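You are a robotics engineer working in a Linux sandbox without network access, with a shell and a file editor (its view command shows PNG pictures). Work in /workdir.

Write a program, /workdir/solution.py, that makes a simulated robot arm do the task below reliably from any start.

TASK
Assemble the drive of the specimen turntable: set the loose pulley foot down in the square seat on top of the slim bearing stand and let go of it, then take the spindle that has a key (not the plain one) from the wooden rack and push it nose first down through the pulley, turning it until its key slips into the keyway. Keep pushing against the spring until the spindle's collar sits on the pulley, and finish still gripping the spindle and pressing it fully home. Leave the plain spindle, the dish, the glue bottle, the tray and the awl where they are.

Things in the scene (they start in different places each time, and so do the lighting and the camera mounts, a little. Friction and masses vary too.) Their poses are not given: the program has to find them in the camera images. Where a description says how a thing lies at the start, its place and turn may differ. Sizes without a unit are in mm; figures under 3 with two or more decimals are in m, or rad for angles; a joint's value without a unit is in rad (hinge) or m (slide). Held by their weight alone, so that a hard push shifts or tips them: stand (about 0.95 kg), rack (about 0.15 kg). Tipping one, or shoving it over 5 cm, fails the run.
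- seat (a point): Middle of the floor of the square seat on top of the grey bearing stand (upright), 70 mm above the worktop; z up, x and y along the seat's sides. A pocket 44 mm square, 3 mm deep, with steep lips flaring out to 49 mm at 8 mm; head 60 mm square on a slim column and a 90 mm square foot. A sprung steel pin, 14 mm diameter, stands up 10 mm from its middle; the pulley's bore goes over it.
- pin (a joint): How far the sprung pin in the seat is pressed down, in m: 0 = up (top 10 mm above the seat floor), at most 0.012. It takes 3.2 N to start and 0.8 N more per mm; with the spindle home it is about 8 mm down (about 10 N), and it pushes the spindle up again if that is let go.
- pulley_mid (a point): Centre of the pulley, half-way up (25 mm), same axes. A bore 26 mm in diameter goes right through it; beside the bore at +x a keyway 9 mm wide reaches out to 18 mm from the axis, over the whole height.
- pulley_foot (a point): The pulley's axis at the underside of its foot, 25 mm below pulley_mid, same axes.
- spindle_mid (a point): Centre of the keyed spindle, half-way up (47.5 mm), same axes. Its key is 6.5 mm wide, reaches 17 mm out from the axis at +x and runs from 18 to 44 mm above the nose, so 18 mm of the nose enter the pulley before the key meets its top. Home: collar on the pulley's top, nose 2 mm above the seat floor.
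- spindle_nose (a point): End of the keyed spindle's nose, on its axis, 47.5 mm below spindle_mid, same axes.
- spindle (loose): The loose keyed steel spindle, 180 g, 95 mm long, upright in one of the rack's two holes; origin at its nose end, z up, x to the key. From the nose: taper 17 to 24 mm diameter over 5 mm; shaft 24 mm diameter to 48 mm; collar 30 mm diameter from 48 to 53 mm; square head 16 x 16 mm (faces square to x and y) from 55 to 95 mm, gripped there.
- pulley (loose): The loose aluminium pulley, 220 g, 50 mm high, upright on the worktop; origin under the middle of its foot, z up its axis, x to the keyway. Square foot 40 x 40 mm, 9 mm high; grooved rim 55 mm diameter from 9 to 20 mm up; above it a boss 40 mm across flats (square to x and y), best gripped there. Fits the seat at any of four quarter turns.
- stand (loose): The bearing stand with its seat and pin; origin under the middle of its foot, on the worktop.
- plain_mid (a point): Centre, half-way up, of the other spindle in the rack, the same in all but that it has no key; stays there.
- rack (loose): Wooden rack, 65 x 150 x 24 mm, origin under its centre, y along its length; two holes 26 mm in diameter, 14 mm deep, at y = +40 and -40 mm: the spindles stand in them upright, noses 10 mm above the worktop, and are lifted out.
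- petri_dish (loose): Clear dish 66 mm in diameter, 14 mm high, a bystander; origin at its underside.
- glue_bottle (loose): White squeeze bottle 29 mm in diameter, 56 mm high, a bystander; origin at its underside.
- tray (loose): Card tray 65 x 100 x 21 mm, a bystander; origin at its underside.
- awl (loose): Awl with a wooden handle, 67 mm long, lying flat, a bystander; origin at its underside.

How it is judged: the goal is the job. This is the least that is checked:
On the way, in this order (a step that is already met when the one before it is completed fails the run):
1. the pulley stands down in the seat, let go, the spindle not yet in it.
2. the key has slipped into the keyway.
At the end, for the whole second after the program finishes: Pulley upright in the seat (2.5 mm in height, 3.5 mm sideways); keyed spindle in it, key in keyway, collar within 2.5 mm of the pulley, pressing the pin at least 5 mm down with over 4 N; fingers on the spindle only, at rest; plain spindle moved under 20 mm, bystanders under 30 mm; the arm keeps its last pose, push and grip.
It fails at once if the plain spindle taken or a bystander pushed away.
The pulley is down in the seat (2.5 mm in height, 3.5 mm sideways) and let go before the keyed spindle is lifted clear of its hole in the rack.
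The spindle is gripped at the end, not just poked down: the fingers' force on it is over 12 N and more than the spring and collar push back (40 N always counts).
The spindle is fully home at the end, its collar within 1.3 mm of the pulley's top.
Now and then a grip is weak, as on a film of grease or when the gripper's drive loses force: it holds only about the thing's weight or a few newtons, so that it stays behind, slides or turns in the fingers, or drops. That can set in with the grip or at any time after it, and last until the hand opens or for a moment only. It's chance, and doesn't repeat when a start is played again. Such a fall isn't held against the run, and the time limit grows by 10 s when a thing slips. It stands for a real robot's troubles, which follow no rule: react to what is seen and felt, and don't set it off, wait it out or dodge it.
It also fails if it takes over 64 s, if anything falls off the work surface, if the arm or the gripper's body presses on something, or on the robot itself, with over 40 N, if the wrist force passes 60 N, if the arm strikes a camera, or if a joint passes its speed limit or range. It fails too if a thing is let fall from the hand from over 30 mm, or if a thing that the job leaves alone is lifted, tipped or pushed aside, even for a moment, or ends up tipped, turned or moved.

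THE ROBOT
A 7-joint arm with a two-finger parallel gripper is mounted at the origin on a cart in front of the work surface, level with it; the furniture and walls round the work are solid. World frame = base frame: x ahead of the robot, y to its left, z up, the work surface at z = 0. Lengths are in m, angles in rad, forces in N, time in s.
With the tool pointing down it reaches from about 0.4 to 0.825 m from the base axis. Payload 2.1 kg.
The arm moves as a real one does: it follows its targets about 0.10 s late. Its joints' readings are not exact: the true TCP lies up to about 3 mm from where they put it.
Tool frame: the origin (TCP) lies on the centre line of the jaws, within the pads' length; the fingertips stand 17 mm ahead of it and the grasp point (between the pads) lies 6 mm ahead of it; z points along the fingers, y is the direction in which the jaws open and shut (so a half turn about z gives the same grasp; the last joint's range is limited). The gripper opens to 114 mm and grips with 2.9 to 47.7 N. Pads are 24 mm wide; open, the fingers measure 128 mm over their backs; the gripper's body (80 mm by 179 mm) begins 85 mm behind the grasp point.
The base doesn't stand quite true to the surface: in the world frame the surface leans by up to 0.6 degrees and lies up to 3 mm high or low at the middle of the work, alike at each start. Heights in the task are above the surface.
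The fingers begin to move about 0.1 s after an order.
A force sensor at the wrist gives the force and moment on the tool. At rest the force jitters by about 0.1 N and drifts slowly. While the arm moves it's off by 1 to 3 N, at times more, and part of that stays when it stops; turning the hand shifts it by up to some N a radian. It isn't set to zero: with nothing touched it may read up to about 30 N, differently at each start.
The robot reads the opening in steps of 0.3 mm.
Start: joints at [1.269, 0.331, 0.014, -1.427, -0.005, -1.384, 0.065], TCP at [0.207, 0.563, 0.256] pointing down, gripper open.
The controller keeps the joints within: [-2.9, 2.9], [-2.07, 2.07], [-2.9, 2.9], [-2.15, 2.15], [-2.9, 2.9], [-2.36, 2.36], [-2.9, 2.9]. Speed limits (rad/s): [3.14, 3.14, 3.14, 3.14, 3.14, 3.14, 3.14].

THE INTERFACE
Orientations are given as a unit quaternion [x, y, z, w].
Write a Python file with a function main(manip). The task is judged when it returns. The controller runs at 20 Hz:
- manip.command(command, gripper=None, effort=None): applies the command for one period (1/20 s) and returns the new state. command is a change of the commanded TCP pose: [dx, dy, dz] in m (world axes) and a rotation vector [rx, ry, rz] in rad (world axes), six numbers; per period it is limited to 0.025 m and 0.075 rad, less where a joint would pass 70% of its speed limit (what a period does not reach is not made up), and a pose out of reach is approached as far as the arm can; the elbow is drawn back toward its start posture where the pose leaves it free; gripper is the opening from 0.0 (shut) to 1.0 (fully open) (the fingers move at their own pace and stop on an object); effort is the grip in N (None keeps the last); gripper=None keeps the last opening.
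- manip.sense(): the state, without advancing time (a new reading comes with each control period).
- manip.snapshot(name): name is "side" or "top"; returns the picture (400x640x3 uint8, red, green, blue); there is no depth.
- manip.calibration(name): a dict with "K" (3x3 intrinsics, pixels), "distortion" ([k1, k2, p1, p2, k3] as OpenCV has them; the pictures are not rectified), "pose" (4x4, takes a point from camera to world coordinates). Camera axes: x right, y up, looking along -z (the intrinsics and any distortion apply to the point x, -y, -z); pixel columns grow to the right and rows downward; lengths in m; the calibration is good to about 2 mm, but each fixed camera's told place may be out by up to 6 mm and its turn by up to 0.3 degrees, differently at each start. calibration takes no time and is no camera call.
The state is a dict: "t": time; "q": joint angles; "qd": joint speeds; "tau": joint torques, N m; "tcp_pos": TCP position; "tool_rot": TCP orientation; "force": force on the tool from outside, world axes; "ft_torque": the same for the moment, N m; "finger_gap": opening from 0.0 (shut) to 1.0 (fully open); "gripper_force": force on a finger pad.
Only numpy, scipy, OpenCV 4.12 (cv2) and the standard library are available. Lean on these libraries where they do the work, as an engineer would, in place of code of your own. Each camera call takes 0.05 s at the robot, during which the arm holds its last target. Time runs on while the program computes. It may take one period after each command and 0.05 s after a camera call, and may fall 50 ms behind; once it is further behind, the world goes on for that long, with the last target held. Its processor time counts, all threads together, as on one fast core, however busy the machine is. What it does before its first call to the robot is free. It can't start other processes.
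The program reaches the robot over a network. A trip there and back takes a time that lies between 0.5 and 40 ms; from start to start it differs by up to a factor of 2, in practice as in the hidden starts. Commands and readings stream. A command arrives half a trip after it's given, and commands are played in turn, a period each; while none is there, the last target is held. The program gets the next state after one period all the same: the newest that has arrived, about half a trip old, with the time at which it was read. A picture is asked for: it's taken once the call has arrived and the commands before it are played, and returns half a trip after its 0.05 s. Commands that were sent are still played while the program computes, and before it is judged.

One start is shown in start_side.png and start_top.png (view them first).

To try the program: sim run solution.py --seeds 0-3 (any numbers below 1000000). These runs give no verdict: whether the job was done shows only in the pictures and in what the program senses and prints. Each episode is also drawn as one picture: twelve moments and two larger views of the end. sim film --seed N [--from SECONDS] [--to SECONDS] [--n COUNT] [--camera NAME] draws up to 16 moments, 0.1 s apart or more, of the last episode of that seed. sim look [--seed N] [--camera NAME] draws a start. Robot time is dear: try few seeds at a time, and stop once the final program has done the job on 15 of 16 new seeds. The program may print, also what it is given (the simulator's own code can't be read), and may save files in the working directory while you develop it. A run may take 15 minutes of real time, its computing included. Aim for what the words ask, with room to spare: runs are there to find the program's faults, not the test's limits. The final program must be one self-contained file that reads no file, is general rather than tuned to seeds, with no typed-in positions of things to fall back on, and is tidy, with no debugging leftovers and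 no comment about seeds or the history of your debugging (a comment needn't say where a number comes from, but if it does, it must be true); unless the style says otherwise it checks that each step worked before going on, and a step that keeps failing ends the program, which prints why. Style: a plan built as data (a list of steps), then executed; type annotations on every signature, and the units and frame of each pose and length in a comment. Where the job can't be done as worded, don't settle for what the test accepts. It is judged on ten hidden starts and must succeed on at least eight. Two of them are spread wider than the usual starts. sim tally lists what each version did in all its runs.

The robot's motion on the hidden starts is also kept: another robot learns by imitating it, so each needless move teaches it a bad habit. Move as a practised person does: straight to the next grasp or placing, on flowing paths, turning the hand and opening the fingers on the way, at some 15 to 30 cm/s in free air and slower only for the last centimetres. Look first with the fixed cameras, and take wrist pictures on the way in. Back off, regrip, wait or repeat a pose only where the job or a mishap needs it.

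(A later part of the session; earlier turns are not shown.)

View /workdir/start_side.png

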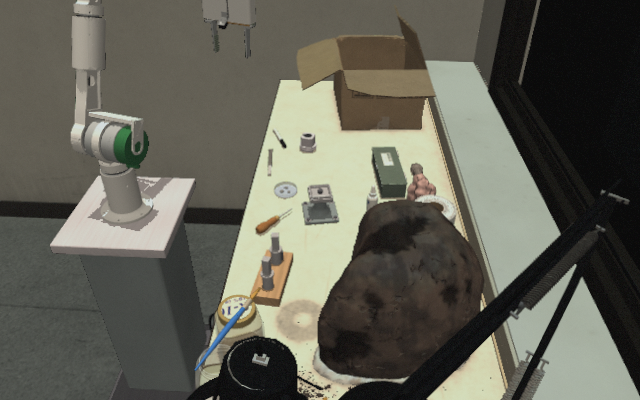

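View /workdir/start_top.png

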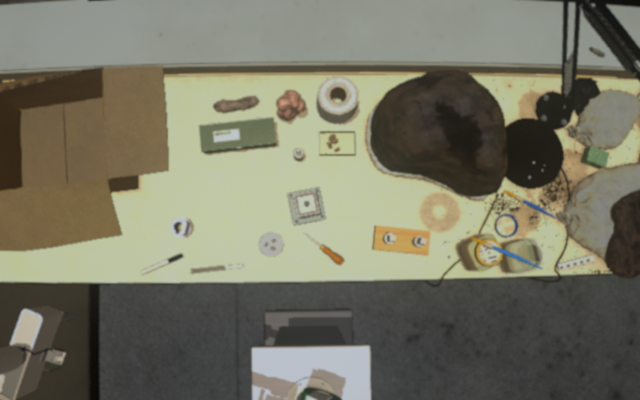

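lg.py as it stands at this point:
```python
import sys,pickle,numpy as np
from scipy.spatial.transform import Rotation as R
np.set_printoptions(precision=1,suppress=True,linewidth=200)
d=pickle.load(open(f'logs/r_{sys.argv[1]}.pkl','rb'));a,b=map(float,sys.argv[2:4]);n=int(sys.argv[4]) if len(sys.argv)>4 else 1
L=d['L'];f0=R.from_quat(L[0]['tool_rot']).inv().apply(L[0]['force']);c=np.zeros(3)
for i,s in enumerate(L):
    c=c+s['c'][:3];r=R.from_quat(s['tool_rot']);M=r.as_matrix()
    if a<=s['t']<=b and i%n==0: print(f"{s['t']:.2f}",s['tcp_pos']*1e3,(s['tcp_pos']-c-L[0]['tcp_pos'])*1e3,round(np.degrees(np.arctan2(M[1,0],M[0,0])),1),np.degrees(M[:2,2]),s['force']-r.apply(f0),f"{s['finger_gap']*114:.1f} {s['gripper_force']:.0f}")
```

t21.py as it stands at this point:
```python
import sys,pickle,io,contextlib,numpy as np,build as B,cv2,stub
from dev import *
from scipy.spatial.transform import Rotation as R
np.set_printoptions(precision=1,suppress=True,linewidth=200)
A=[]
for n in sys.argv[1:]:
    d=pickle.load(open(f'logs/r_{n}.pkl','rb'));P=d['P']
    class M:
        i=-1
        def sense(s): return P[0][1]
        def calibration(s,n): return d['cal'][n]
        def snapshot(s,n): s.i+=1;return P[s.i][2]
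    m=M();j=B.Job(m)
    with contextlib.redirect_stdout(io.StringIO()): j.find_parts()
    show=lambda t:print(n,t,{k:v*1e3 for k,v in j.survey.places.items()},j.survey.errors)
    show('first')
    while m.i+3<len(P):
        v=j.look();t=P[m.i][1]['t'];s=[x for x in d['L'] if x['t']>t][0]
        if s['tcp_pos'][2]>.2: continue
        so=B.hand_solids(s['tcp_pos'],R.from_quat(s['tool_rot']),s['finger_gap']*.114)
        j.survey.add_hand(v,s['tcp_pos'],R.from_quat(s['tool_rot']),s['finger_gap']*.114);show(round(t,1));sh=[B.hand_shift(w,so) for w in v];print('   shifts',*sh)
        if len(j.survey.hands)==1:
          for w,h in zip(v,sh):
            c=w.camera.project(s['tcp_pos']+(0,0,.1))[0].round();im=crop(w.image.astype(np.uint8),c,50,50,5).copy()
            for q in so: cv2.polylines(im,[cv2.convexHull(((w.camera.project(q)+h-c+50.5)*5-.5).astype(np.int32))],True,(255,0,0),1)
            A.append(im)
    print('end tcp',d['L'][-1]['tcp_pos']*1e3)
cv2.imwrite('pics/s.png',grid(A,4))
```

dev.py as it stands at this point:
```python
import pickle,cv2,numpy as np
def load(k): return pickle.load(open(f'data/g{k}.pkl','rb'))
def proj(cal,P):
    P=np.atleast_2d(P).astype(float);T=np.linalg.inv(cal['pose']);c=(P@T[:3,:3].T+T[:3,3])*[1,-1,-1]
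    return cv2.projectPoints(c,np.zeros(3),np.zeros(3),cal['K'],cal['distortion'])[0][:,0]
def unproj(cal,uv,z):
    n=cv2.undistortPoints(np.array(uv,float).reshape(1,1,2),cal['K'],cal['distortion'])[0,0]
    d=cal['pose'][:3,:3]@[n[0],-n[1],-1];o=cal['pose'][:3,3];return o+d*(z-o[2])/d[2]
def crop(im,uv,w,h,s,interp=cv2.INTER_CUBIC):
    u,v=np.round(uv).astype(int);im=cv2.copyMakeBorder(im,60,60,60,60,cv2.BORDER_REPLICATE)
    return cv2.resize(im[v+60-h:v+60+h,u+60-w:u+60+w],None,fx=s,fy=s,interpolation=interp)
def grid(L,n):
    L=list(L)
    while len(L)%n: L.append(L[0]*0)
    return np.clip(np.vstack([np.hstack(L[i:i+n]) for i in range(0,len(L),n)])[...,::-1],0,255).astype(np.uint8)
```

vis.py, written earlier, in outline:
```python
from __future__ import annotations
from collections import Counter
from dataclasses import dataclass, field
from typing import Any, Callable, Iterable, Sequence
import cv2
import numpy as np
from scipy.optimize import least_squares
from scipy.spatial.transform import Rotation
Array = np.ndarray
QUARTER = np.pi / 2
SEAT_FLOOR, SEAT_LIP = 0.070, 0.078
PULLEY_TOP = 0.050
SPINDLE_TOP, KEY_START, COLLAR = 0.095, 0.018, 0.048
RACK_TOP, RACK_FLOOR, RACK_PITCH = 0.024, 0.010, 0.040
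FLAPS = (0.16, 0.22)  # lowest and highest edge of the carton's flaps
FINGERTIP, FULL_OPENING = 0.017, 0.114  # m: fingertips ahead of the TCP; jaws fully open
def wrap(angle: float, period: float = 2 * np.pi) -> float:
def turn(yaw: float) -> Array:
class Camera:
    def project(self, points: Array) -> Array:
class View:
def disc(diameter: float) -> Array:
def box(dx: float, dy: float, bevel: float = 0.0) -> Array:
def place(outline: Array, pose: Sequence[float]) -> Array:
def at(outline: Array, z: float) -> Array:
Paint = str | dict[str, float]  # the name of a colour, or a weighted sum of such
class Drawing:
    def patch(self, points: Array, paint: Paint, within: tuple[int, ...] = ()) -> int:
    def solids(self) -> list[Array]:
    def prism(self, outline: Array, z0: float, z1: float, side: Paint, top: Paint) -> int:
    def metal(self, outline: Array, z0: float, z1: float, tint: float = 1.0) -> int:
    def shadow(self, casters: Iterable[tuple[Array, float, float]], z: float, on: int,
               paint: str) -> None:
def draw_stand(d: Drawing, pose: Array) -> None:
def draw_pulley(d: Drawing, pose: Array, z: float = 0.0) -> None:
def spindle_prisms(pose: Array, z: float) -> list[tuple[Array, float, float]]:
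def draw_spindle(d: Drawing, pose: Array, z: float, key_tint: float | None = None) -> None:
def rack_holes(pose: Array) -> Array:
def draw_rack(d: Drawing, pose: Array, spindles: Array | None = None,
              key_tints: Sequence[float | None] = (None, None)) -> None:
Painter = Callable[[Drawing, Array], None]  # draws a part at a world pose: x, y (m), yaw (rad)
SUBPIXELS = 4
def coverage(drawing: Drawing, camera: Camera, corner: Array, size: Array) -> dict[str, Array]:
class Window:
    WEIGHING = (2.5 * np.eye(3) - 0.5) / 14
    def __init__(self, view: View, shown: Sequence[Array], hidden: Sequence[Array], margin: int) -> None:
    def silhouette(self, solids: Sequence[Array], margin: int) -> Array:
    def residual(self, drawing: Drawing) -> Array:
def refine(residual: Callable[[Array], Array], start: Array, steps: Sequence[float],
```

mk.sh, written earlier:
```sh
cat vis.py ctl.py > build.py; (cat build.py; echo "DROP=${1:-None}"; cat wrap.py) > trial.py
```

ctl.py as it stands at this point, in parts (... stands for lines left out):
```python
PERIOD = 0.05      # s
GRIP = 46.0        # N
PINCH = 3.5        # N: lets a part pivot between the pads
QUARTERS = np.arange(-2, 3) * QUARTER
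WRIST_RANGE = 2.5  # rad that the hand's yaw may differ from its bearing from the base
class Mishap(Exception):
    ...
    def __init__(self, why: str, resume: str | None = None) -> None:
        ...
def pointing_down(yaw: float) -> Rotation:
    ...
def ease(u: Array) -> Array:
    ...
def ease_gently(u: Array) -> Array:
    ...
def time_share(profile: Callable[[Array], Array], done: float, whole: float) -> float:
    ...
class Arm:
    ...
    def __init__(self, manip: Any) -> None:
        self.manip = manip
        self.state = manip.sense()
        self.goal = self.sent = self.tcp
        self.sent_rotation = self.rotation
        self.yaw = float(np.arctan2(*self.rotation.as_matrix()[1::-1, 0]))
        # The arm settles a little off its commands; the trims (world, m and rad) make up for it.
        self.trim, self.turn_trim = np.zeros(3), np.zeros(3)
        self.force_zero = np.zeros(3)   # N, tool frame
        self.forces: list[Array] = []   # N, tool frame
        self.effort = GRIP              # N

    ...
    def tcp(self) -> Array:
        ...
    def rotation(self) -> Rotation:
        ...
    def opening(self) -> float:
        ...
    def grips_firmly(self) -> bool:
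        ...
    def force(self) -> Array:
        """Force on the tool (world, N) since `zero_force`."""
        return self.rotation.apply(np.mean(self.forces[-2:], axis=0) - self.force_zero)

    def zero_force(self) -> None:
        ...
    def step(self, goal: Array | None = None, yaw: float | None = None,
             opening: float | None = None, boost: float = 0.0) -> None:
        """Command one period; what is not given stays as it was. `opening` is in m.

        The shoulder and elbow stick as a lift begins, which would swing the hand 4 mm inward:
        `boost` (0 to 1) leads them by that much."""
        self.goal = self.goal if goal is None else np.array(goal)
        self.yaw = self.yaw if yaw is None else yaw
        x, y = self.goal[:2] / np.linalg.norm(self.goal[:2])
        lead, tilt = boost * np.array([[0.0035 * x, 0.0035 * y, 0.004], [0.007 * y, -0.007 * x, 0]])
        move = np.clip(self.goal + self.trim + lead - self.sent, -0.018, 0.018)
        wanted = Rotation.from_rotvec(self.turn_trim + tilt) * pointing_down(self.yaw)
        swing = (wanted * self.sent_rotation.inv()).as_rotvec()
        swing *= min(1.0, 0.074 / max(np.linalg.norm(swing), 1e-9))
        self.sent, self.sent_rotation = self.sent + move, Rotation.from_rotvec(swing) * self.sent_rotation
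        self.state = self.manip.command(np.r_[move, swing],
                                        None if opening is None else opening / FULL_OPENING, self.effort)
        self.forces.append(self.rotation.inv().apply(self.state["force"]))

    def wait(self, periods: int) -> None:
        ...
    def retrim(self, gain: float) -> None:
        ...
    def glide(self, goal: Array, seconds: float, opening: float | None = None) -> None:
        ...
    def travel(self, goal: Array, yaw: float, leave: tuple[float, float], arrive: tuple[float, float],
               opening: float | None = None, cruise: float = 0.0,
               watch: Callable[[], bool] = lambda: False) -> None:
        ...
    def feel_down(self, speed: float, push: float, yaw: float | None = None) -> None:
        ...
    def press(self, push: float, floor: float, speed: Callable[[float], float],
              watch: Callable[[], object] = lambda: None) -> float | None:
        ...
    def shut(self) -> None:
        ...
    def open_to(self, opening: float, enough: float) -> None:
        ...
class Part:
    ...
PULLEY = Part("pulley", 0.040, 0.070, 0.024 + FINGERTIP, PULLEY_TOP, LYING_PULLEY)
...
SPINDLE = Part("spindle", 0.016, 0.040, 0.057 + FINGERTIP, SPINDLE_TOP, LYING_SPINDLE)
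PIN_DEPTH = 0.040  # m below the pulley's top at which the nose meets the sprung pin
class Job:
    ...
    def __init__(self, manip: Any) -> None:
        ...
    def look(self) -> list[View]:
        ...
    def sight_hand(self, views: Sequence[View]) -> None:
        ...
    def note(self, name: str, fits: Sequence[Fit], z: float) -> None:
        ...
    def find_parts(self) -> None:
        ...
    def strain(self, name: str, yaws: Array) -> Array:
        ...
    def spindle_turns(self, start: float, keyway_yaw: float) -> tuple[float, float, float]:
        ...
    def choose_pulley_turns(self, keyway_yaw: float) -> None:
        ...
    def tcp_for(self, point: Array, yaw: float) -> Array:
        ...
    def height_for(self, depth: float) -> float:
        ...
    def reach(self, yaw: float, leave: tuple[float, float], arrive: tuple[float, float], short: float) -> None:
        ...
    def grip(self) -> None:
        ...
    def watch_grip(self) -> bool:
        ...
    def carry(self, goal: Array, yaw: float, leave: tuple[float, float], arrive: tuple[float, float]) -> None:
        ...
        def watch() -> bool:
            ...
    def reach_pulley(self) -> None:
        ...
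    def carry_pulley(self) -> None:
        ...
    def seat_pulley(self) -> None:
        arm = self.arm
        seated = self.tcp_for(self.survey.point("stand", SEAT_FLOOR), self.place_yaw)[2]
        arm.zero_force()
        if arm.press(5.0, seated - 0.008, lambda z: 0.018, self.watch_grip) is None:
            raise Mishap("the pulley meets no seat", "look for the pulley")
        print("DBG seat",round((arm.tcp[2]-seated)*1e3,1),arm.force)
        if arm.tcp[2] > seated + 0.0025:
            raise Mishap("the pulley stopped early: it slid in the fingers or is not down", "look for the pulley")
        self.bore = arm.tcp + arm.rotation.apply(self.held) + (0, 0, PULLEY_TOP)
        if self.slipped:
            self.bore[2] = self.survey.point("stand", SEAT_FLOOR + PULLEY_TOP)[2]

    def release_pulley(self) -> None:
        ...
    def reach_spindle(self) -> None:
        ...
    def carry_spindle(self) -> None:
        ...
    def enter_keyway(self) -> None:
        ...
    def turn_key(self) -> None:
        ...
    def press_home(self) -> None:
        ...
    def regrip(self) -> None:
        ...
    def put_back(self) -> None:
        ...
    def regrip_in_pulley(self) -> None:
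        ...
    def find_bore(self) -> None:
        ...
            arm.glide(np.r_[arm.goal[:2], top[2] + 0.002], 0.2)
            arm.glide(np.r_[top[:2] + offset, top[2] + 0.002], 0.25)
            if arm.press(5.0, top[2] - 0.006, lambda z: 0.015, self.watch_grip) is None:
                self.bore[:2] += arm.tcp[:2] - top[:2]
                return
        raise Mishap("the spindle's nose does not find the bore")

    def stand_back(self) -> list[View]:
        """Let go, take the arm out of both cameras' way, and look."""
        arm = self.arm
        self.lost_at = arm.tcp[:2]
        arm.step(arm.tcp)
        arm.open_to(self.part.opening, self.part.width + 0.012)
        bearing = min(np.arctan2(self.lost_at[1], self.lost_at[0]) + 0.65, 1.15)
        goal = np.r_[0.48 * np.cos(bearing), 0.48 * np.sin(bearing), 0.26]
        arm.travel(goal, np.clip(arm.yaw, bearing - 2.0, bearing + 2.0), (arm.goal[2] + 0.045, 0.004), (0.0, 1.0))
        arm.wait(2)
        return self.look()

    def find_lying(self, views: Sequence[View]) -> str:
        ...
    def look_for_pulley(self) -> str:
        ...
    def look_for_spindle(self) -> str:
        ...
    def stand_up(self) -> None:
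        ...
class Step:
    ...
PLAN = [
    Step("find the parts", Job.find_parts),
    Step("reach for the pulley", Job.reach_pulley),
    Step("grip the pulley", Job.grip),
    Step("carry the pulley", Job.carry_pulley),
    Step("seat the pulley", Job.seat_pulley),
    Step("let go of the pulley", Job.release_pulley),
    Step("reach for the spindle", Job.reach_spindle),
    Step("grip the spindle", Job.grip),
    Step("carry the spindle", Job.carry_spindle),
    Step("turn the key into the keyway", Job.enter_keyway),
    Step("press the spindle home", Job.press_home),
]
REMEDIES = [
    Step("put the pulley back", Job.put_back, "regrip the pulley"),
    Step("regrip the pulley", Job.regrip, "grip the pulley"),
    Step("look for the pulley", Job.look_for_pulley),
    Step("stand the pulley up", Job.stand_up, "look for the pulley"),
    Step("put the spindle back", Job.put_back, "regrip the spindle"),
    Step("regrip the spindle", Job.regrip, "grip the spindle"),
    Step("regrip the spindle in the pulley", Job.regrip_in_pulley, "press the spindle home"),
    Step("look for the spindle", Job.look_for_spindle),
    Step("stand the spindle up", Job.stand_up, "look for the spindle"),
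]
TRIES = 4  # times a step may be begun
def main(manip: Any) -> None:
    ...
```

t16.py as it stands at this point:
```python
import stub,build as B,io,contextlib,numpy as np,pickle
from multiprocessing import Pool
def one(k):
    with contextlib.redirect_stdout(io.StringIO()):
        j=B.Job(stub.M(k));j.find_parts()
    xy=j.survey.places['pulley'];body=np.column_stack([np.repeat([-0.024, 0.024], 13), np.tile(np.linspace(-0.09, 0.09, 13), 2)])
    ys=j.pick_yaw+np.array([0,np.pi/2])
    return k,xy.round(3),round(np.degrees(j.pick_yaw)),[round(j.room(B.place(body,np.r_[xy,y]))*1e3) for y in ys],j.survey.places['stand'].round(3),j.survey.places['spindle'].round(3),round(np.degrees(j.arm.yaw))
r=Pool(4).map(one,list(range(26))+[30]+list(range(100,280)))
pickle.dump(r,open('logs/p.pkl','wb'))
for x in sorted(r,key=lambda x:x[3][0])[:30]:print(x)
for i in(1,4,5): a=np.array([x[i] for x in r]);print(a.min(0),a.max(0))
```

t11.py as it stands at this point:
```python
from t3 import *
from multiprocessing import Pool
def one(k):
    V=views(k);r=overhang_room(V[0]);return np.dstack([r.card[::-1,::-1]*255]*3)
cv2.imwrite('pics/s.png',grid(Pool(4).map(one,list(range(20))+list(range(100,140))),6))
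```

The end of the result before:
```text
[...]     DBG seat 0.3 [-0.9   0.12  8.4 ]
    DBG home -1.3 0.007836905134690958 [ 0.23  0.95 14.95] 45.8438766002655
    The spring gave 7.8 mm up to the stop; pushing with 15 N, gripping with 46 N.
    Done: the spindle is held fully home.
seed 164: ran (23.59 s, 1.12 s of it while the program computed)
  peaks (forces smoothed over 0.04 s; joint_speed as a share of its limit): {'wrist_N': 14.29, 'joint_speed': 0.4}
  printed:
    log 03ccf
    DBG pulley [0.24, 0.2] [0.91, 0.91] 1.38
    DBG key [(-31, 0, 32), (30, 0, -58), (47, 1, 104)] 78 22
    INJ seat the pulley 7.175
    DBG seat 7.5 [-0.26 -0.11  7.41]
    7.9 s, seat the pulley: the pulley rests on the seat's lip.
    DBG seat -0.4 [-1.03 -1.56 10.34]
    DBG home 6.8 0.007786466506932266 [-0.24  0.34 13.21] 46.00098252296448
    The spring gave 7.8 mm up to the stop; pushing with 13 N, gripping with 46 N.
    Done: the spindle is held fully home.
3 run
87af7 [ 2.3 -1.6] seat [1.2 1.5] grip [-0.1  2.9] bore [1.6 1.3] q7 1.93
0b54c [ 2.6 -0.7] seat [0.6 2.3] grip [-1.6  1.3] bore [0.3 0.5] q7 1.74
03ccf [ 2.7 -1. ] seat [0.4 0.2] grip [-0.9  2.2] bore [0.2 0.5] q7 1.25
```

```bash
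cd /workdir && python lg.py 0b54c 4.3 5.3 1; python lg.py 0b54c 7.0 12.5 3; echo; python lg.py 03ccf 7.5 24 4; python t21.py 0b54c 03ccf | grep -v shifts
```

```text
4.34 [524.1 305.6  55.2] [ 2.4 -0.7  5.4] 88.5 [ 0.6 12.2] [-2.6  0.7  1.5] 70.1 0
4.39 [524.2 305.6  55. ] [ 2.6 -0.7  5.2] 88.5 [ 0.6 12.2] [-2.9  0.9  2. ] 70.1 0
4.54 [524.3 305.6  54.5] [ 2.6 -0.7  4.7] 88.5 [ 0.6 12.2] [-2.5  0.5  1.6] 70.1 0
4.59 [524.3 305.6  54.3] [ 5.1 -1.7  9.4] 88.4 [ 0.6 12.2] [-2.2  0.2  1.8] 70.1 0
4.64 [524.2 305.5  52.9] [ 4.4 -3.1  8.8] 88.4 [ 0.6 12.1] [-2.2  0.9  2.2] 70.1 0
4.69 [523.3 305.6  50.4] [ 2.7 -4.8  7.4] 88.3 [ 0.4 12. ] [-2.8  0.6  1.3] 67.2 0
4.74 [523.4 306.4  48.4] [ 2.2 -5.4  6.2] 88.3 [ 0.4 11.9] [-2.6  0.2  2.4] 61.7 0
4.79 [522.7 307.1  46.4] [ 1.4 -5.   4.4] 88.2 [ 0.2 11.8] [-2.8  0.9  0.8] 56.0 0
4.84 [522.2 308.2  45.2] [ 0.9 -3.9  3.3] 88.3 [ 0.1 11.8] [-2.5  0.1  0.8] 53.4 0
4.89 [522.  309.5  45. ] [ 0.7 -2.6  3. ] 88.4 [ 0.1 11.8] [-2.5 -0.3  1.3] 52.6 0
4.94 [522.  310.7  45.2] [ 0.7 -1.4  3.3] 88.5 [ 0.1 11.8] [-2.4  0.5  2.1] 49.1 0
4.99 [522.5 311.9  45.4] [ 1.2 -0.1  3.4] 88.3 [ 0.3 11.9] [-1.7  1.6  2. ] 43.6 0
5.04 [522.3 312.7  45.4] [1.  0.6 3.5] 88.6 [ 0.2 11.9] [-2.1  1.1  1.9] 39.9 46
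5.09 [522.1 312.6  45.4] [0.8 0.5 3.5] 88.8 [ 0.2 11.9] [-2.3  0.7  1.8] 39.9 46
5.14 [522.2 312.6  45.5] [-0.7 -0.3  1.4] 88.8 [ 0.1 11.9] [-3.   0.4  2.1] 39.9 46
5.19 [522.7 312.6  45.5] [-1.6 -1.1 -1.4] 88.7 [ 0.2 11.8] [-2.9  0.8 -0.8] 39.9 46
5.24 [523.6 312.5  46.3] [-0.5 -0.6 -2.2] 88.7 [ 0.2 11.9] [-3.3  0.3 -1.1] 39.9 46
5.29 [524.5 312.5  48.3] [ 0.6  0.2 -3.2] 88.7 [ 0.3 11.9] [-2.1  0.8 -1.1] 39.9 46
7.04 [507.5   9.3 135.6] [ 7.8  1.  13.3] 93.4 [ 0.2 11.5] [-3.6 -0.2 -0.8] 39.9 46
7.19 [504.5   3.7 129. ] [ 4.9 -4.1  7.6] 93.3 [-0.2 11.7] [-3.6  0.4 -1. ] 39.9 46
7.34 [503.6   6.3 127. ] [ 4.  -1.4  7.4] 93.5 [-0.5 11.8] [-3.4 -0.2 -0.3] 39.9 46
7.49 [502.8   8.8 123.7] [3.2 1.  6.8] 93.6 [-0.6 11.9] [-2.8  0.1 -0.8] 39.9 46
7.64 [502.8   9.3 121.7] [3.1 1.5 7.5] 93.4 [-0.7 12.2] [-3.7 -0.3  4.8] 39.9 46
7.79 [502.7   9.  121.3] [3.  1.3 5.4] 92.9 [-0.7 12.2] [-2.8  0.   7.8] 39.9 46
7.94 [502.7   9.  121.3] [3.1 1.2 4.6] 92.8 [-0.8 12.2] [-3.   0.4  8.3] 39.9 46
8.09 [502.8   8.5 121.2] [3.2 0.8 2.6] 93.0 [-0.8 12. ] [-3.7  0.5  0.8] 39.9 46
8.24 [501.8   6.2 120.7] [ 2.3 -3.8  2.2] 93.2 [-0.9 11.8] [-3.1 -0.3 -0.4] 39.9 46
8.39 [501.6   9.  121.9] [ 2.2 -3.2  3.4] 93.4 [-0.8 11.8] [-3.3  0.2 -0.6] 39.9 46
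8.54 [502.1  13.1 122.1] [2.7 0.9 5.8] 93.4 [-0.7 12. ] [-3.2 -0.1  1.8] 39.9 46
8.69 [502.2  12.9 121.9] [2.8 0.7 5.7] 93.5 [-0.7 12.2] [-3.3 -0.5  5.1] 39.9 46
8.84 [502.3  12.5 121.9] [2.9 0.3 4.5] 93.4 [-0.7 12.1] [-3.6 -0.3  4. ] 39.9 46
8.99 [502.3  12.7 122.2] [3.1 0.6 3.6] 93.5 [-0.6 11.9] [-3.2 -0.2  0.2] 39.9 46
9.14 [500.4  11.1 122.2] [4.4 2.6 3.7] 93.4 [-0.8 11.9] [-3.7 -0.3 -0. ] 39.9 46
9.29 [497.4   5.3 122.4] [ 2.3 -2.1  4.6] 93.6 [-0.8 11.6] [-3.3 -1.1 -0.7] 39.9 46
9.44 [497.3   4.5 122. ] [ 2.1 -3.   6.5] 93.0 [-0.8 11.8] [-3.4 -0.1  2.8] 39.9 46
9.59 [497.3   4.8 121.9] [ 2.1 -2.6  5.7] 93.2 [-0.8 11.8] [-3.3 -1.3  5.9] 39.9 46
9.74 [497.4   5.7 121.9] [ 2.2 -1.6  4.5] 93.3 [-0.8 11.9] [-4.  -1.1  6.2] 39.9 46
9.89 [497.6   7.  122.1] [ 2.2 -0.2  3.6] 93.4 [-0.8 11.9] [-3.4 -0.6  2.3] 39.9 46
10.04 [497.7   7.1 122.2] [-1.2  3.   3.6] 93.4 [-0.8 12. ] [-4.   0.4  0.2] 39.9 46
10.19 [501.8   5.7 122.6] [1.9 2.4 4.7] 93.4 [-0.5 12.1] [-3.  -0.2  0.6] 39.9 46
10.34 [501.8   2.6 121.3] [ 1.9 -0.7  5.8] 93.5 [-0.7 11.9] [-3.7 -0.2 -0.7] 39.9 46
10.49 [503.1   1.8 119.8] [ 3.2 -1.5  6.5] 93.5 [-0.6 11.8] [-3.8 -0.3 -0.1] 39.9 46
10.64 [504.5   2.2 118.3] [ 4.5 -1.1  7.2] 93.5 [-0.5 11.9] [-3.4 -0.6 -0.3] 39.9 46
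10.79 [503.5   3.1 115.8] [ 3.6 -0.2  5.5] 93.6 [-0.6 11.9] [-3.8 -0.7 -1.1] 39.9 46
10.94 [503.1   3.2 114.2] [ 3.2 -0.   6.6] 93.5 [-0.7 11.9] [-3.3 -0.6  5.1] 39.9 46
11.09 [503.2   3.2 114.2] [ 3.3 -0.1  5.7] 93.2 [-0.7 12. ] [-3.4 -0.5  5.5] 39.9 46
11.35 [503.2   3.2 114.2] [ 3.3 -0.1  4.2] 93.2 [-0.7 12.1] [-3.3 -0.5  6.7] 39.9 46
11.50 [502.7   4.  113.4] [2.8 0.7 3.4] 93.2 [-0.7 12.1] [-3.6  0.2  2.3] 48.5 0
11.65 [502.    3.7 114.4] [-1.2  0.4 -2.6] 93.3 [-0.9 12.1] [-3.5  0.6  1.3] 66.9 0
11.80 [503.5   3.3 123.9] [ 1.  -0.  -5.7] 93.4 [-0.7 12. ] [-4.  -0.   1.4] 69.8 0
11.95 [504.    2.6 140.1] [ 3.2  3.3 -4.7] 93.5 [-0.6 11.9] [-4.4  0.6  0.5] 70.1 0
12.10 [502.   -5.8 153.3] [ 6.  13.1  1.7] 94.5 [-0.7 11.5] [-2.7  0.9  4.2] 70.1 0
12.25 [496.3 -29.6 156.4] [ 7.7 18.8  5.4] 96.2 [-1.  10.4] [-5.8 -0.3  3.3] 70.1 0
12.40 [489.5 -62.9 156.6] [ 9.4 22.7  5.8] 98.7 [-1.2  8.8] [-5.6 -2.  -0. ] 61.7 0

7.58 [534.1  96.  126.4] [ 4.6 -0.3  7.8] 84.4 [ 2.1 19.6] [ 1.4  1.4 -2. ] 39.9 46
7.78 [534.1  95.9 124.2] [ 4.6 -0.4  7.4] 84.3 [ 2.1 19.6] [0.7 0.8 4.1] 39.9 46
7.97 [534.2  95.8 124.1] [ 4.7 -0.5  4.9] 84.1 [ 2.1 19.8] [0.5 0.6 5.5] 39.9 46
8.18 [531.1  95.1 124.2] [ 1.6 -1.4  2.6] 84.5 [ 1.6 19.5] [-1.2  0.7  0.6] 39.9 46
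8.38 [531.8  96.3 124.4] [ 1.8 -4.3  2.7] 84.5 [ 1.8 19.4] [ 0.4  0.9 -1.9] 39.9 46
8.57 [531.3 100.5 124.4] [ 1.4 -0.3  5.1] 84.2 [ 1.7 19.5] [ 0.8 -0.3 -1.3] 39.9 46
8.78 [531.2 100.8 124.2] [ 1.2 -0.   5.5] 84.2 [ 1.7 19.6] [-1.8  0.3  5.5] 39.9 46
8.97 [531.5 100.6 124.2] [ 1.7 -0.2  4. ] 84.3 [ 1.8 19.6] [-1.8  0.4  3.5] 39.9 46
9.18 [532.1  99.6 124.7] [ 3.3 -0.3  3.1] 84.3 [ 1.9 19.5] [ 0.3  0.2 -2.9] 39.9 46
9.38 [529.7  98.4 125.7] [4.6 1.6 4.1] 84.6 [ 2.1 19.5] [ 0.3  0.  -3.2] 39.9 46
9.57 [528.5  96.3 124.9] [ 3.5 -0.4  6.3] 84.4 [ 2.1 19.5] [ 1.1  0.8 -2.6] 39.9 46
9.78 [528.3  96.3 123.9] [ 3.3 -0.5  8.2] 84.5 [ 2.1 19.6] [0.2 0.6 0.5] 39.9 46
9.97 [528.3  96.1 123.4] [ 3.3 -0.6  5.4] 84.5 [ 2.1 19.7] [0.4 0.5 4.6] 39.9 46
10.18 [528.4  96.2 123.5] [ 3.4 -0.6  1.9] 84.4 [ 2.1 19.6] [1.3 1.3 2.8] 39.9 46
10.38 [524.3  95.8 123.5] [-4.   2.9  1.8] 84.1 [ 1.3 19.5] [ 0.2  0.8 -3. ] 39.9 46
10.57 [531.8  90.  125.9] [ 2.7 -1.8  5.8] 84.3 [ 2.1 19.5] [ 1.2  0.9 -1.4] 39.9 46
10.78 [532.   90.  124.7] [ 2.9 -1.8  6.3] 84.1 [ 2.  19.5] [0.7 0.1 0.9] 39.9 46
10.97 [531.7  92.4 124.2] [2.6 0.6 6. ] 84.4 [ 1.8 19.6] [-0.4 -0.3  1.7] 39.9 46
11.18 [531.9  93.4 124.1] [2.9 1.6 5.7] 84.5 [ 1.9 19.7] [-1.   1.1  3.9] 39.9 46
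11.38 [531.8  93.2 124.2] [2.6 1.2 2.6] 84.7 [ 1.9 19.8] [0.4 1.5 1.4] 39.9 46
11.57 [531.8  92.1 124.4] [-2.  -3.6  2.8] 84.4 [ 1.6 19.3] [-0.5  1.3 -1.1] 39.9 46
11.78 [533.9  93.5 124.7] [ 0.1 -2.4  4.7] 84.1 [ 1.6 19.4] [-2.8 -0.2  1.4] 39.9 46
11.97 [535.3  94.6 124.5] [ 2.  -1.2  4.8] 84.3 [ 1.8 19.5] [-1.8  0.6  0.2] 39.9 46
12.18 [535.9  95.6 124.4] [ 2.9 -0.3  5.2] 84.4 [ 1.9 19.5] [-1.6  0.8  0.4] 39.9 46
12.38 [536.4  95.7 124.4] [ 3.8 -0.1  5.7] 84.4 [ 2.  19.6] [-1.8  0.8  0.1] 39.9 46
12.57 [536.7  95.7 124.2] [ 4.4 -0.1  6. ] 84.4 [ 2.1 19.6] [-1.8  0.7  2.9] 39.9 46
12.78 [536.6  95.7 124.1] [ 4.6 -0.1  4. ] 84.4 [ 2.1 19.6] [-1.3  0.6  5.7] 39.9 46
12.97 [535.7  95.4 124.3] [ 4.9 -1.5  2.7] 84.6 [ 2.  19.5] [ 1.   1.4 -1.8] 39.9 46
13.18 [531.1  96.  124.9] [ 5.2 -4.7  3.3] 84.2 [ 2.1 19.5] [ 0.1  0.9 -2.6] 39.9 46
13.38 [529.1  99.9 124.7] [ 3.2 -0.8  6. ] 84.4 [ 2.  19.5] [ 0.7  0.8 -2.4] 39.9 46
13.57 [529.  100.2 123.3] [ 3.1 -0.5  7.7] 84.4 [ 2.1 19.5] [ 0.8  0.6 -2.2] 39.9 46
13.78 [528.9  98.6 119.5] [ 3.  -2.1  6.1] 84.1 [ 2.1 19.5] [ 1.4  0.1 -2.2] 39.9 46
13.97 [528.9  98.  117. ] [ 2.9 -2.7  6.4] 84.1 [ 2.  19.5] [ 0.7  0.5 -2.8] 39.9 46
14.18 [528.7  98.  116.2] [ 2.7 -2.7  5.6] 84.3 [ 2.  19.6] [-0.1 -1.1  8.6] 39.9 46
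14.48 [528.7  98.  116.2] [ 2.8 -2.7  4.1] 84.3 [ 2.  19.5] [ 0.  -0.9  7.4] 39.9 46
14.68 [527.1 106.  116.3] [-2.2  4.7 -0.9] 84.9 [ 1.6 19.9] [ 0.5  1.6 -0.3] 61.2 0
14.88 [530.1 102.2 126.1] [ 1.7  1.1 -5.6] 84.5 [ 2.  19.6] [ 0.9 -0.3 -0.7] 69.8 0
15.08 [529.6  98.9 147.3] [ 5.5  6.9 -2.8] 84.0 [ 2.3 19.4] [ 2.3  2.4 -1.4] 70.1 0
15.28 [522.3  76.6 160. ] [11.9 17.6  7.2] 78.4 [ 4.  16.9] [ 1.4  1.6 -2. ] 70.1 0
15.48 [503.   35.2 159.4] [11.3 23.1  7.3] 67.6 [ 5.1 12.4] [-1.8  2.2 -0.6] 55.4 0
15.68 [484.5 -12.8 159.5] [12.  25.   7.4] 54.3 [5.1 7.3] [-2.4 -3.   2.1] 40.5 0
15.88 [467.  -58.5 159.5] [10.8 21.4 11.5] 42.4 [3.3 3.1] [-4.4 -2.   2.7] 39.9 0
16.08 [454.8 -92.3 145.4] [ 7.5 11.1 21.7] 33.8 [1.2 0.7] [-2.7 -2.6  1. ] 39.9 0
16.28 [ 450.6 -103.6  113.9] [ 4.   1.4 19.9] 31.3 [ 0.4 -0. ] [-2.9 -3.1 -1.2] 39.9 0
16.48 [ 449.9 -105.    92.5] [3.3 0.  9.1] 31.3 [ 0.2 -0.2] [-3.4 -2.8 -0.4] 39.9 0
16.79 [ 449.5 -105.3   88.5] [ 2.9 -0.2  5.2] 31.4 [ 0.2 -0.3] [-3.4 -3.1  0.3] 39.9 0
16.99 [ 449.7 -105.5   87.6] [ 3.2 -0.5  5.4] 31.5 [ 0.1 -0.3] [-3.5 -3.   0.4] 31.9 0
17.19 [ 449.9 -105.5   86.9] [ 3.5 -0.6  4.7] 31.5 [ 0.2 -0.3] [-3.6 -2.9  0.3] 25.0 0
17.39 [ 449.8 -105.5   86.8] [ 1.7 -0.2  2.5] 31.5 [ 0.2 -0.3] [-3.5 -2.7  0.5] 15.8 46
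17.59 [ 449.  -105.5   90.5] [-0.2  0.1 -4.7] 31.5 [-0.1 -0.3] [-3.8 -3.4 -1.8] 15.8 46
17.79 [ 449.7 -106.4  113.1] [  1.5  -1.  -12. ] 31.4 [ 0.1 -0.3] [-2.  -3.8 -1.9] 15.8 46
17.99 [ 449.1 -106.8  151. ] [  1.7  -2.2 -14.6] 31.3 [ 0.  -0.2] [-2.1 -3.2 -1.2] 15.8 46
18.19 [ 450.6 -101.4  189. ] [ -3.7 -16.5  -8.8] 33.2 [-0.  -0.3] [-4.9 -4.  -1.7] 15.8 46
18.39 [461.4 -69.9 210.6] [ -8.6 -24.9   0.8] 41.5 [-0.3 -0.2] [-0.1 -4.9 -0.9] 15.8 46
18.59 [480.9 -21.3 215.8] [ -8.3 -25.5   5.7] 53.9 [-0.1 -0.1] [-2.1 -1.7 -1.3] 15.8 46
18.79 [501.8  30.  215.9] [ -6.1 -21.7   6.1] 67.0 [0.2 0. ] [-0.1 -0.8 -0.4] 15.8 46
18.99 [517.9  71.8 213.7] [ -3.5 -14.5   6.2] 78.2 [0.1 0.1] [ 1.2 -0.  -2.5] 16.1 15
19.19 [526.9  94.8 213.1] [ 1.1 -2.7  5.6] 84.1 [0.1 0.2] [ 1.2  1.6 -1.6] 15.8 46
19.39 [528.1  97.3 212.6] [ 2.3 -0.2  5.1] 84.7 [0.  0.1] [ 1.   1.9 -1.3] 15.8 46
19.59 [528.5  96.8 210.8] [ 2.7 -0.6  8.3] 84.5 [-0.1  0.1] [ 1.2  2.1 -1.5] 15.8 46
19.79 [529.8  97.3 205.6] [ 4.  -0.2  8.1] 84.5 [0.1 0.2] [ 1.   1.5 -1.6] 15.8 46
19.99 [528.8  97.  199.7] [ 3.  -0.4  7.2] 84.5 [0.  0.1] [ 0.5  1.1 -1.2] 15.8 46
20.19 [528.7  97.  194.5] [ 2.9 -0.5  7. ] 84.5 [0.  0.1] [ 1.4  1.6 -2. ] 15.8 46
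20.39 [528.6  96.9 189.4] [ 2.8 -0.5  6.9] 84.5 [0.  0.1] [ 1.2  1.7 -1.8] 15.8 46
20.59 [528.5  96.9 184.4] [ 2.7 -0.6  6.9] 84.5 [-0.   0.1] [ 1.2  2.  -1.9] 15.8 46
20.79 [528.4  96.9 179.4] [ 2.7 -0.6  6.9] 84.5 [-0.   0.1] [ 1.3  1.5 -1. ] 15.8 46
20.99 [528.4  96.9 174.4] [ 2.6 -0.6  6.9] 84.5 [-0.   0.1] [ 1.4  1.9 -1.5] 15.8 46
21.19 [528.4  96.8 169.3] [ 2.6 -0.6  6.8] 84.5 [-0.   0.1] [ 2.   1.5 -1. ] 15.8 46
21.39 [528.4  96.9 163.3] [ 2.6 -0.6  7.8] 84.5 [-0.   0.1] [0.9 0.8 1.5] 15.8 46
21.59 [528.4  96.9 158.5] [ 2.7 -0.5  8.6] 84.5 [-0.   0.1] [0.8 2.4 6.1] 15.8 46
21.79 [528.5  96.9 155.6] [ 2.7 -0.5  8.5] 84.4 [-0.   0.1] [-0.2  2.  11. ] 15.8 46
21.99 [528.6  97.  155.6] [ 3.  -0.5  9.3] 84.2 [0.  0.1] [-1.6  2.  14.3] 15.8 46
22.19 [528.5  97.  155.6] [ 2.8 -0.5  6. ] 84.3 [0.  0.1] [ 1.1  2.1 11.5] 15.8 46
0b54c first {'stand': array([500.3,   2.5]), 'spindle': array([ 443.6, -254.9]), 'pulley': array([521.7, 306.3])} [ 0.5  0.2  0.1  0.1 -0.6  0.2 -0.5 -0.2 -0.2 -0.2  0.3  0.3  0.1  0.   0. ]
0b54c 4.5 {'stand': array([502.4,   7. ]), 'spindle': array([ 445.5, -250.8]), 'pulley': array([523.9, 311.4])} [ 0.8  0.9  0.6  0.8 -0.9  0.1 -0.2  0.3  0.   0.   0.2  0.  -0.3  0.1  0.2]
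0b54c 11.3 {'stand': array([502.7,   6.9]), 'spindle': array([ 445.9, -251. ]), 'pulley': array([524.2, 311.3])} [ 0.8  0.9  0.6  0.8 -1.   0.2  0.   0.2 -0.2  0.1  0.1  0.2 -0.5  0.1  0.2]
0b54c 13.8 {'stand': array([503. ,   6.8]), 'spindle': array([ 446.2, -251.2]), 'pulley': array([524.2, 311.2])} [ 0.9  0.9  0.6  0.7 -1.   0.4  0.2  0.1 -0.3  0.2 -0.   0.4 -0.5  0.1  0.3]
end tcp [504.1   2.3 147.7]
03ccf first {'stand': array([528.5,  91.1]), 'spindle': array([ 451.5, -109.1]), 'pulley': array([546. , 331.9])} [ 0.6  0.4 -0.1  0.4 -0.6 -0.5 -0.6 -0.4 -0.2 -0.   0.3  1.   0.1 -0.1 -0.5]
03ccf 4.4 {'stand': array([525.6,  94.6]), 'spindle': array([ 448.7, -105.8]), 'pulley': array([543. , 335.6])} [ 0.2  0.9  0.2  0.9 -0.1 -0.4 -1.  -0.1 -0.   0.2  0.4  1.6  0.1 -0.1 -0.3]
03ccf 14.4 {'stand': array([526.2,  94.4]), 'spindle': array([ 449.3, -106. ]), 'pulley': array([543.6, 335.4])} [ 0.4  0.8  0.3  1.  -0.1 -0.4 -0.9 -0.   0.1  0.1  0.2  1.6  0.3 -0.1 -0.3]
03ccf 16.7 {'stand': array([526.1,  94.7]), 'spindle': array([ 449.2, -105.7]), 'pulley': array([543.6, 335.6])} [ 0.3  0.8  0.2  1.  -0.2 -0.5 -0.7  0.2  0.1  0.1  0.3  1.7  0.3 -0.1 -0.3]
end tcp [528.5  97.  155.6]
```

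```bash
cd /workdir && cat > t23.py <<'E'
import pickle,numpy as np
from scipy.spatial.transform import Rotation as R
np.set_printoptions(precision=1,suppress=True,linewidth=200)
for n,t0,ts,h in(('03ccf',7.45,(7.9,8.9,10.05,11.25,12.8),.045),('0b54c',7.35,(7.9,8.8,9.7),.045),('1b27b',14.7,(15.25,),.074)):
    L=pickle.load(open(f'logs/r_{n}.pkl','rb'))['L']
    def W(t,k=3):
        q=[s for s in L if s['t']<=t+.01][-k:];return np.mean([[s['force'],s['ft_torque']] for s in q],0),q[-1]
    for t in ts:
        w,s=W(t);F,M=w-W(t0)[0];o=[]
        for l in(.18,.2,.22):
            arm=R.from_quat(s['tool_rot']).apply([0,0,l])-(0,0,h);m=M-np.cross(arm,F);o.append(np.array([-m[1],m[0]])/F[2]*1e3)
        print(n,t,s['tcp_pos']*1e3,F,*o)
E
python t23.py
```

```text
03ccf 7.9 [534.2  95.8 124.2] [-0.2 -0.5  7.3] [1.4 5.8] [1.1 0.3] [ 0.9 -5.3]
03ccf 8.9 [531.3 100.7 124.2] [-2.5 -0.8  7.1] [-1.3  4.3] [ 4.8 -0.4] [10.9 -5.2]
03ccf 10.05 [528.4  96.2 123.4] [-0.3 -0.4  7.2] [15.9  1.5] [16.  -4.3] [ 16.1 -10.1]
03ccf 11.25 [531.9  93.4 124.1] [-1.9 -0.2  6.4] [6.5 6.6] [11.4  0.2] [16.3 -6.1]
03ccf 12.8 [536.6  95.7 124.1] [-2.2 -0.5  8. ] [-1.1  7.3] [3.2 1.6] [ 7.5 -4.1]
0b54c 7.9 [502.7   9.  121.3] [ 0.4 -0.2  9.2] [-5.3 24.3] [-5.9 20.4] [-6.4 16.5]
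0b54c 8.8 [502.3  12.4 121.9] [-0.2 -0.1  5.2] [ 9.8 29.5] [10.7 25.6] [11.6 21.7]
0b54c 9.7 [497.3   5.5 121.9] [-0.4 -1.3  6.9] [-6.5  4.9] [-5.2  4.4] [-3.9  3.9]
1b27b 15.25 [550.3 -86.6 195.7] [-0.4  0.   9.7] [10.9 11.5] [11.9 11.7] [12.8 11.8]
```

```bash
cd /workdir && python - <<'E'
def rep(a,b):
    global s
    assert s.count(a)==1,(s.count(a),a)
    s=s.replace(a,b)
s=open('ctl.py').read()
rep('''        self.force_zero = np.zeros(3)   # N, tool frame
        self.forces: list[Array] = []   # N, tool frame
        self.touched = 0.0              # world''','''        self.wrenches: list[Array] = []      # tool frame: force (N) and moment (N m) at the sensor
        self.wrench_zero = np.zeros((2, 3))  # likewise
        self.touched = 0.0                   # world''')
rep('''        return self.rotation.apply(np.mean(self.forces[-2:], axis=0) - self.force_zero)
''','''        return self.wrench(2)[0]

    def wrench(self, periods: int) -> Array:
        """Force (N) and moment (N m) in world axes since `zero_force`, over the last `periods`."""
        return self.rotation.apply(np.mean(self.wrenches[-periods:], axis=0) - self.wrench_zero)

    def contact_side(self, point: Array) -> Array:
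        """A level direction (world x, y) from `point` (world, m) to where the tool is borne up."""
        force, moment = self.wrench(3)
        moment = moment - np.cross(point - self.tcp + self.rotation.apply([0, 0, SENSOR_BACK]), force)
        return np.array([-moment[1], moment[0]])
''')
rep('''        self.force_zero[:axes] = np.mean(self.forces[-3:], axis=0)[:axes]''','''        self.wrench_zero[:, :axes] = np.mean(self.wrenches[-3:], axis=0)[:, :axes]''')
rep('''self.forces.append(self.rotation.inv().apply(self.state["force"]))''','''self.wrenches.append(self.rotation.inv().apply([self.state["force"], self.state["ft_torque"]]))''')
rep('''WRIST_BACK =''','''SENSOR_BACK = 0.20  # m from the TCP to the force sensor
WRIST_BACK =''')
a=s.index('    def hop');b=s.index('    def stand_back')
s=s[:a]+'''    def hop(self, radii: Sequence[float], depth: float) -> None:
        """Try the resting part in rings of `radii` (m) round its place until it sinks `depth` (m).

        Each ring begins on the side away from the edge that holds the part up."""
        arm = self.arm
        top = np.r_[arm.goal[:2], arm.tcp[2]]
        away = -arm.contact_side(arm.tcp + arm.rotation.apply(self.held))
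        for radius in radii:
            for angle in bearing(away) + np.radians([0, 60, -60, 180, 120, -120]):
                arm.glide(np.r_[arm.goal[:2], top[2] + 0.003], 0.2)
                arm.glide(top + np.r_[radius * turn(angle)[:, 0], 0.003], 0.3)
                if arm.press(5.0, top[2] - depth, lambda z: 0.015, self.watch_grip) is None:
                    return
        raise Mishap(f"the {self.part.name} does not sink in anywhere near")

    def find_seat(self) -> None:
        """With the pulley resting on a lip: try it nearby."""
        self.hop([0.004, 0.007], 0.002)

    def find_bore(self) -> None:
        """With the nose resting on the pulley's top: try it nearby."""
        landed = self.arm.tcp
        self.hop([0.0045, 0.009], 0.006)
        self.bore[:2] += (self.arm.tcp - landed)[:2]

'''+s[b:]
rep('''        if arm.tcp[2] > seated + 0.005 and not self.slipped:
            raise Mishap("the pulley rests on the seat's lip", "feel for the seat")
        if arm.tcp[2] > seated + 0.0025:
            raise Mishap("the pulley has slid in the fingers or is not down", "look for the pulley")
''','''        if arm.tcp[2] > seated + 0.0025:
            if self.slipped:
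                raise Mishap("the pulley has slid in the fingers or is not down", "look for the pulley")
            raise Mishap("the pulley rests on the seat's lip", "feel for the seat")
''')
open('ctl.py','w').write(s)
E
sh mk.sh; sed -i "s/(.0065,0,0)/(.004,0,0)/" inj.py; cat trial.py inj.py > trial2.py; sim run trial2.py --seeds 30,164 2>&1|grep -v drawn
```

```text
seed 30: ran (19.57 s, 1.09 s of it while the program computed)
  peaks (forces smoothed over 0.04 s; joint_speed as a share of its limit): {'wrist_N': 13.86, 'joint_speed': 0.56}
  printed:
    log 0b54c
    DBG pulley [0.35, 0.39] [0.96, 0.8] 1.02
    DBG key [(-47, 1, 22), (31, 0, -57), (44, 1, 112)] 78 18
    DBG seat 7.4 [0.38 0.49 8.6 ]
    7.7 s, seat the pulley: the pulley rests on the seat's lip.
    DBG seat 0.0 [ 0.1  -0.25  9.71]
    DBG home -0.7 0.007627201886327345 [-0.03  1.51 14.6 ] 46.00587193996034
    The spring gave 7.6 mm up to the stop; pushing with 15 N, gripping with 46 N.
    Done: the spindle is held fully home.
seed 164: ran (18.96 s, 1.28 s of it while the program computed)
  peaks (forces smoothed over 0.04 s; joint_speed as a share of its limit): {'wrist_N': 13.35, 'joint_speed': 0.42}
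  printed:
    log 03ccf
    DBG pulley [0.24, 0.2] [0.91, 0.91] 1.38
    DBG key [(-31, 0, 32), (30, 0, -58), (47, 1, 104)] 78 22
    INJ seat the pulley 7.3417
    DBG seat 7.4 [-0.44 -0.51  7.09]
    8.1 s, seat the pulley: the pulley rests on the seat's lip.
    DBG seat -0.3 [-2.03 -0.41 10.18]
    DBG home 0.8 0.007583493566423238 [-0.86  0.89 13.53] 45.98192407283932
    The spring gave 7.6 mm up to the stop; pushing with 14 N, gripping with 46 N.
    Done: the spindle is held fully home.
2 run
```

```bash
cd /workdir && cat > t24.py <<'E'
from dev import *
import vis as B
from scipy.spatial import ConvexHull
r=pickle.load(open('logs/p.pkl','rb'));S=np.array([x[5] for x in r]+[x[4] for x in r]);d=load(30);A=[]
P=(S[:,None]+B.disc(.186)).reshape(-1,2);P=P[ConvexHull(P).vertices]
Q=S[ConvexHull(S).vertices]
for n,(u,v) in(('top',(320,60)),('side',(190,160))):
    im=cv2.resize(d[n][0][v:v+240,u:u+320],None,fx=3,fy=3,interpolation=cv2.INTER_CUBIC);im=(255*(im/255)**.7).astype(np.uint8)
    for W,z,c in((P,.155,(255,0,0)),(Q,.07,(0,255,0))):
        cv2.polylines(im,[((proj(d[n+'_cal'],B.at(W,z))-(u,v)+.5)*3).astype(np.int32)],True,c,1)
    for p in P[P[:,1]<-.05]:
        cv2.putText(im,f'{p[0]:.2f},{p[1]:.2f}',tuple(((proj(d[n+'_cal'],np.r_[p,.155])[0]-(u,v)+.5)*3).astype(int)),0,.35,(0,0,255)) if np.random.rand()<.5 else 0
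    A.append(im)
cv2.imwrite('pics/s.png',grid(A,2))
E
python t24.py
```

View /workdir/pics/s.png

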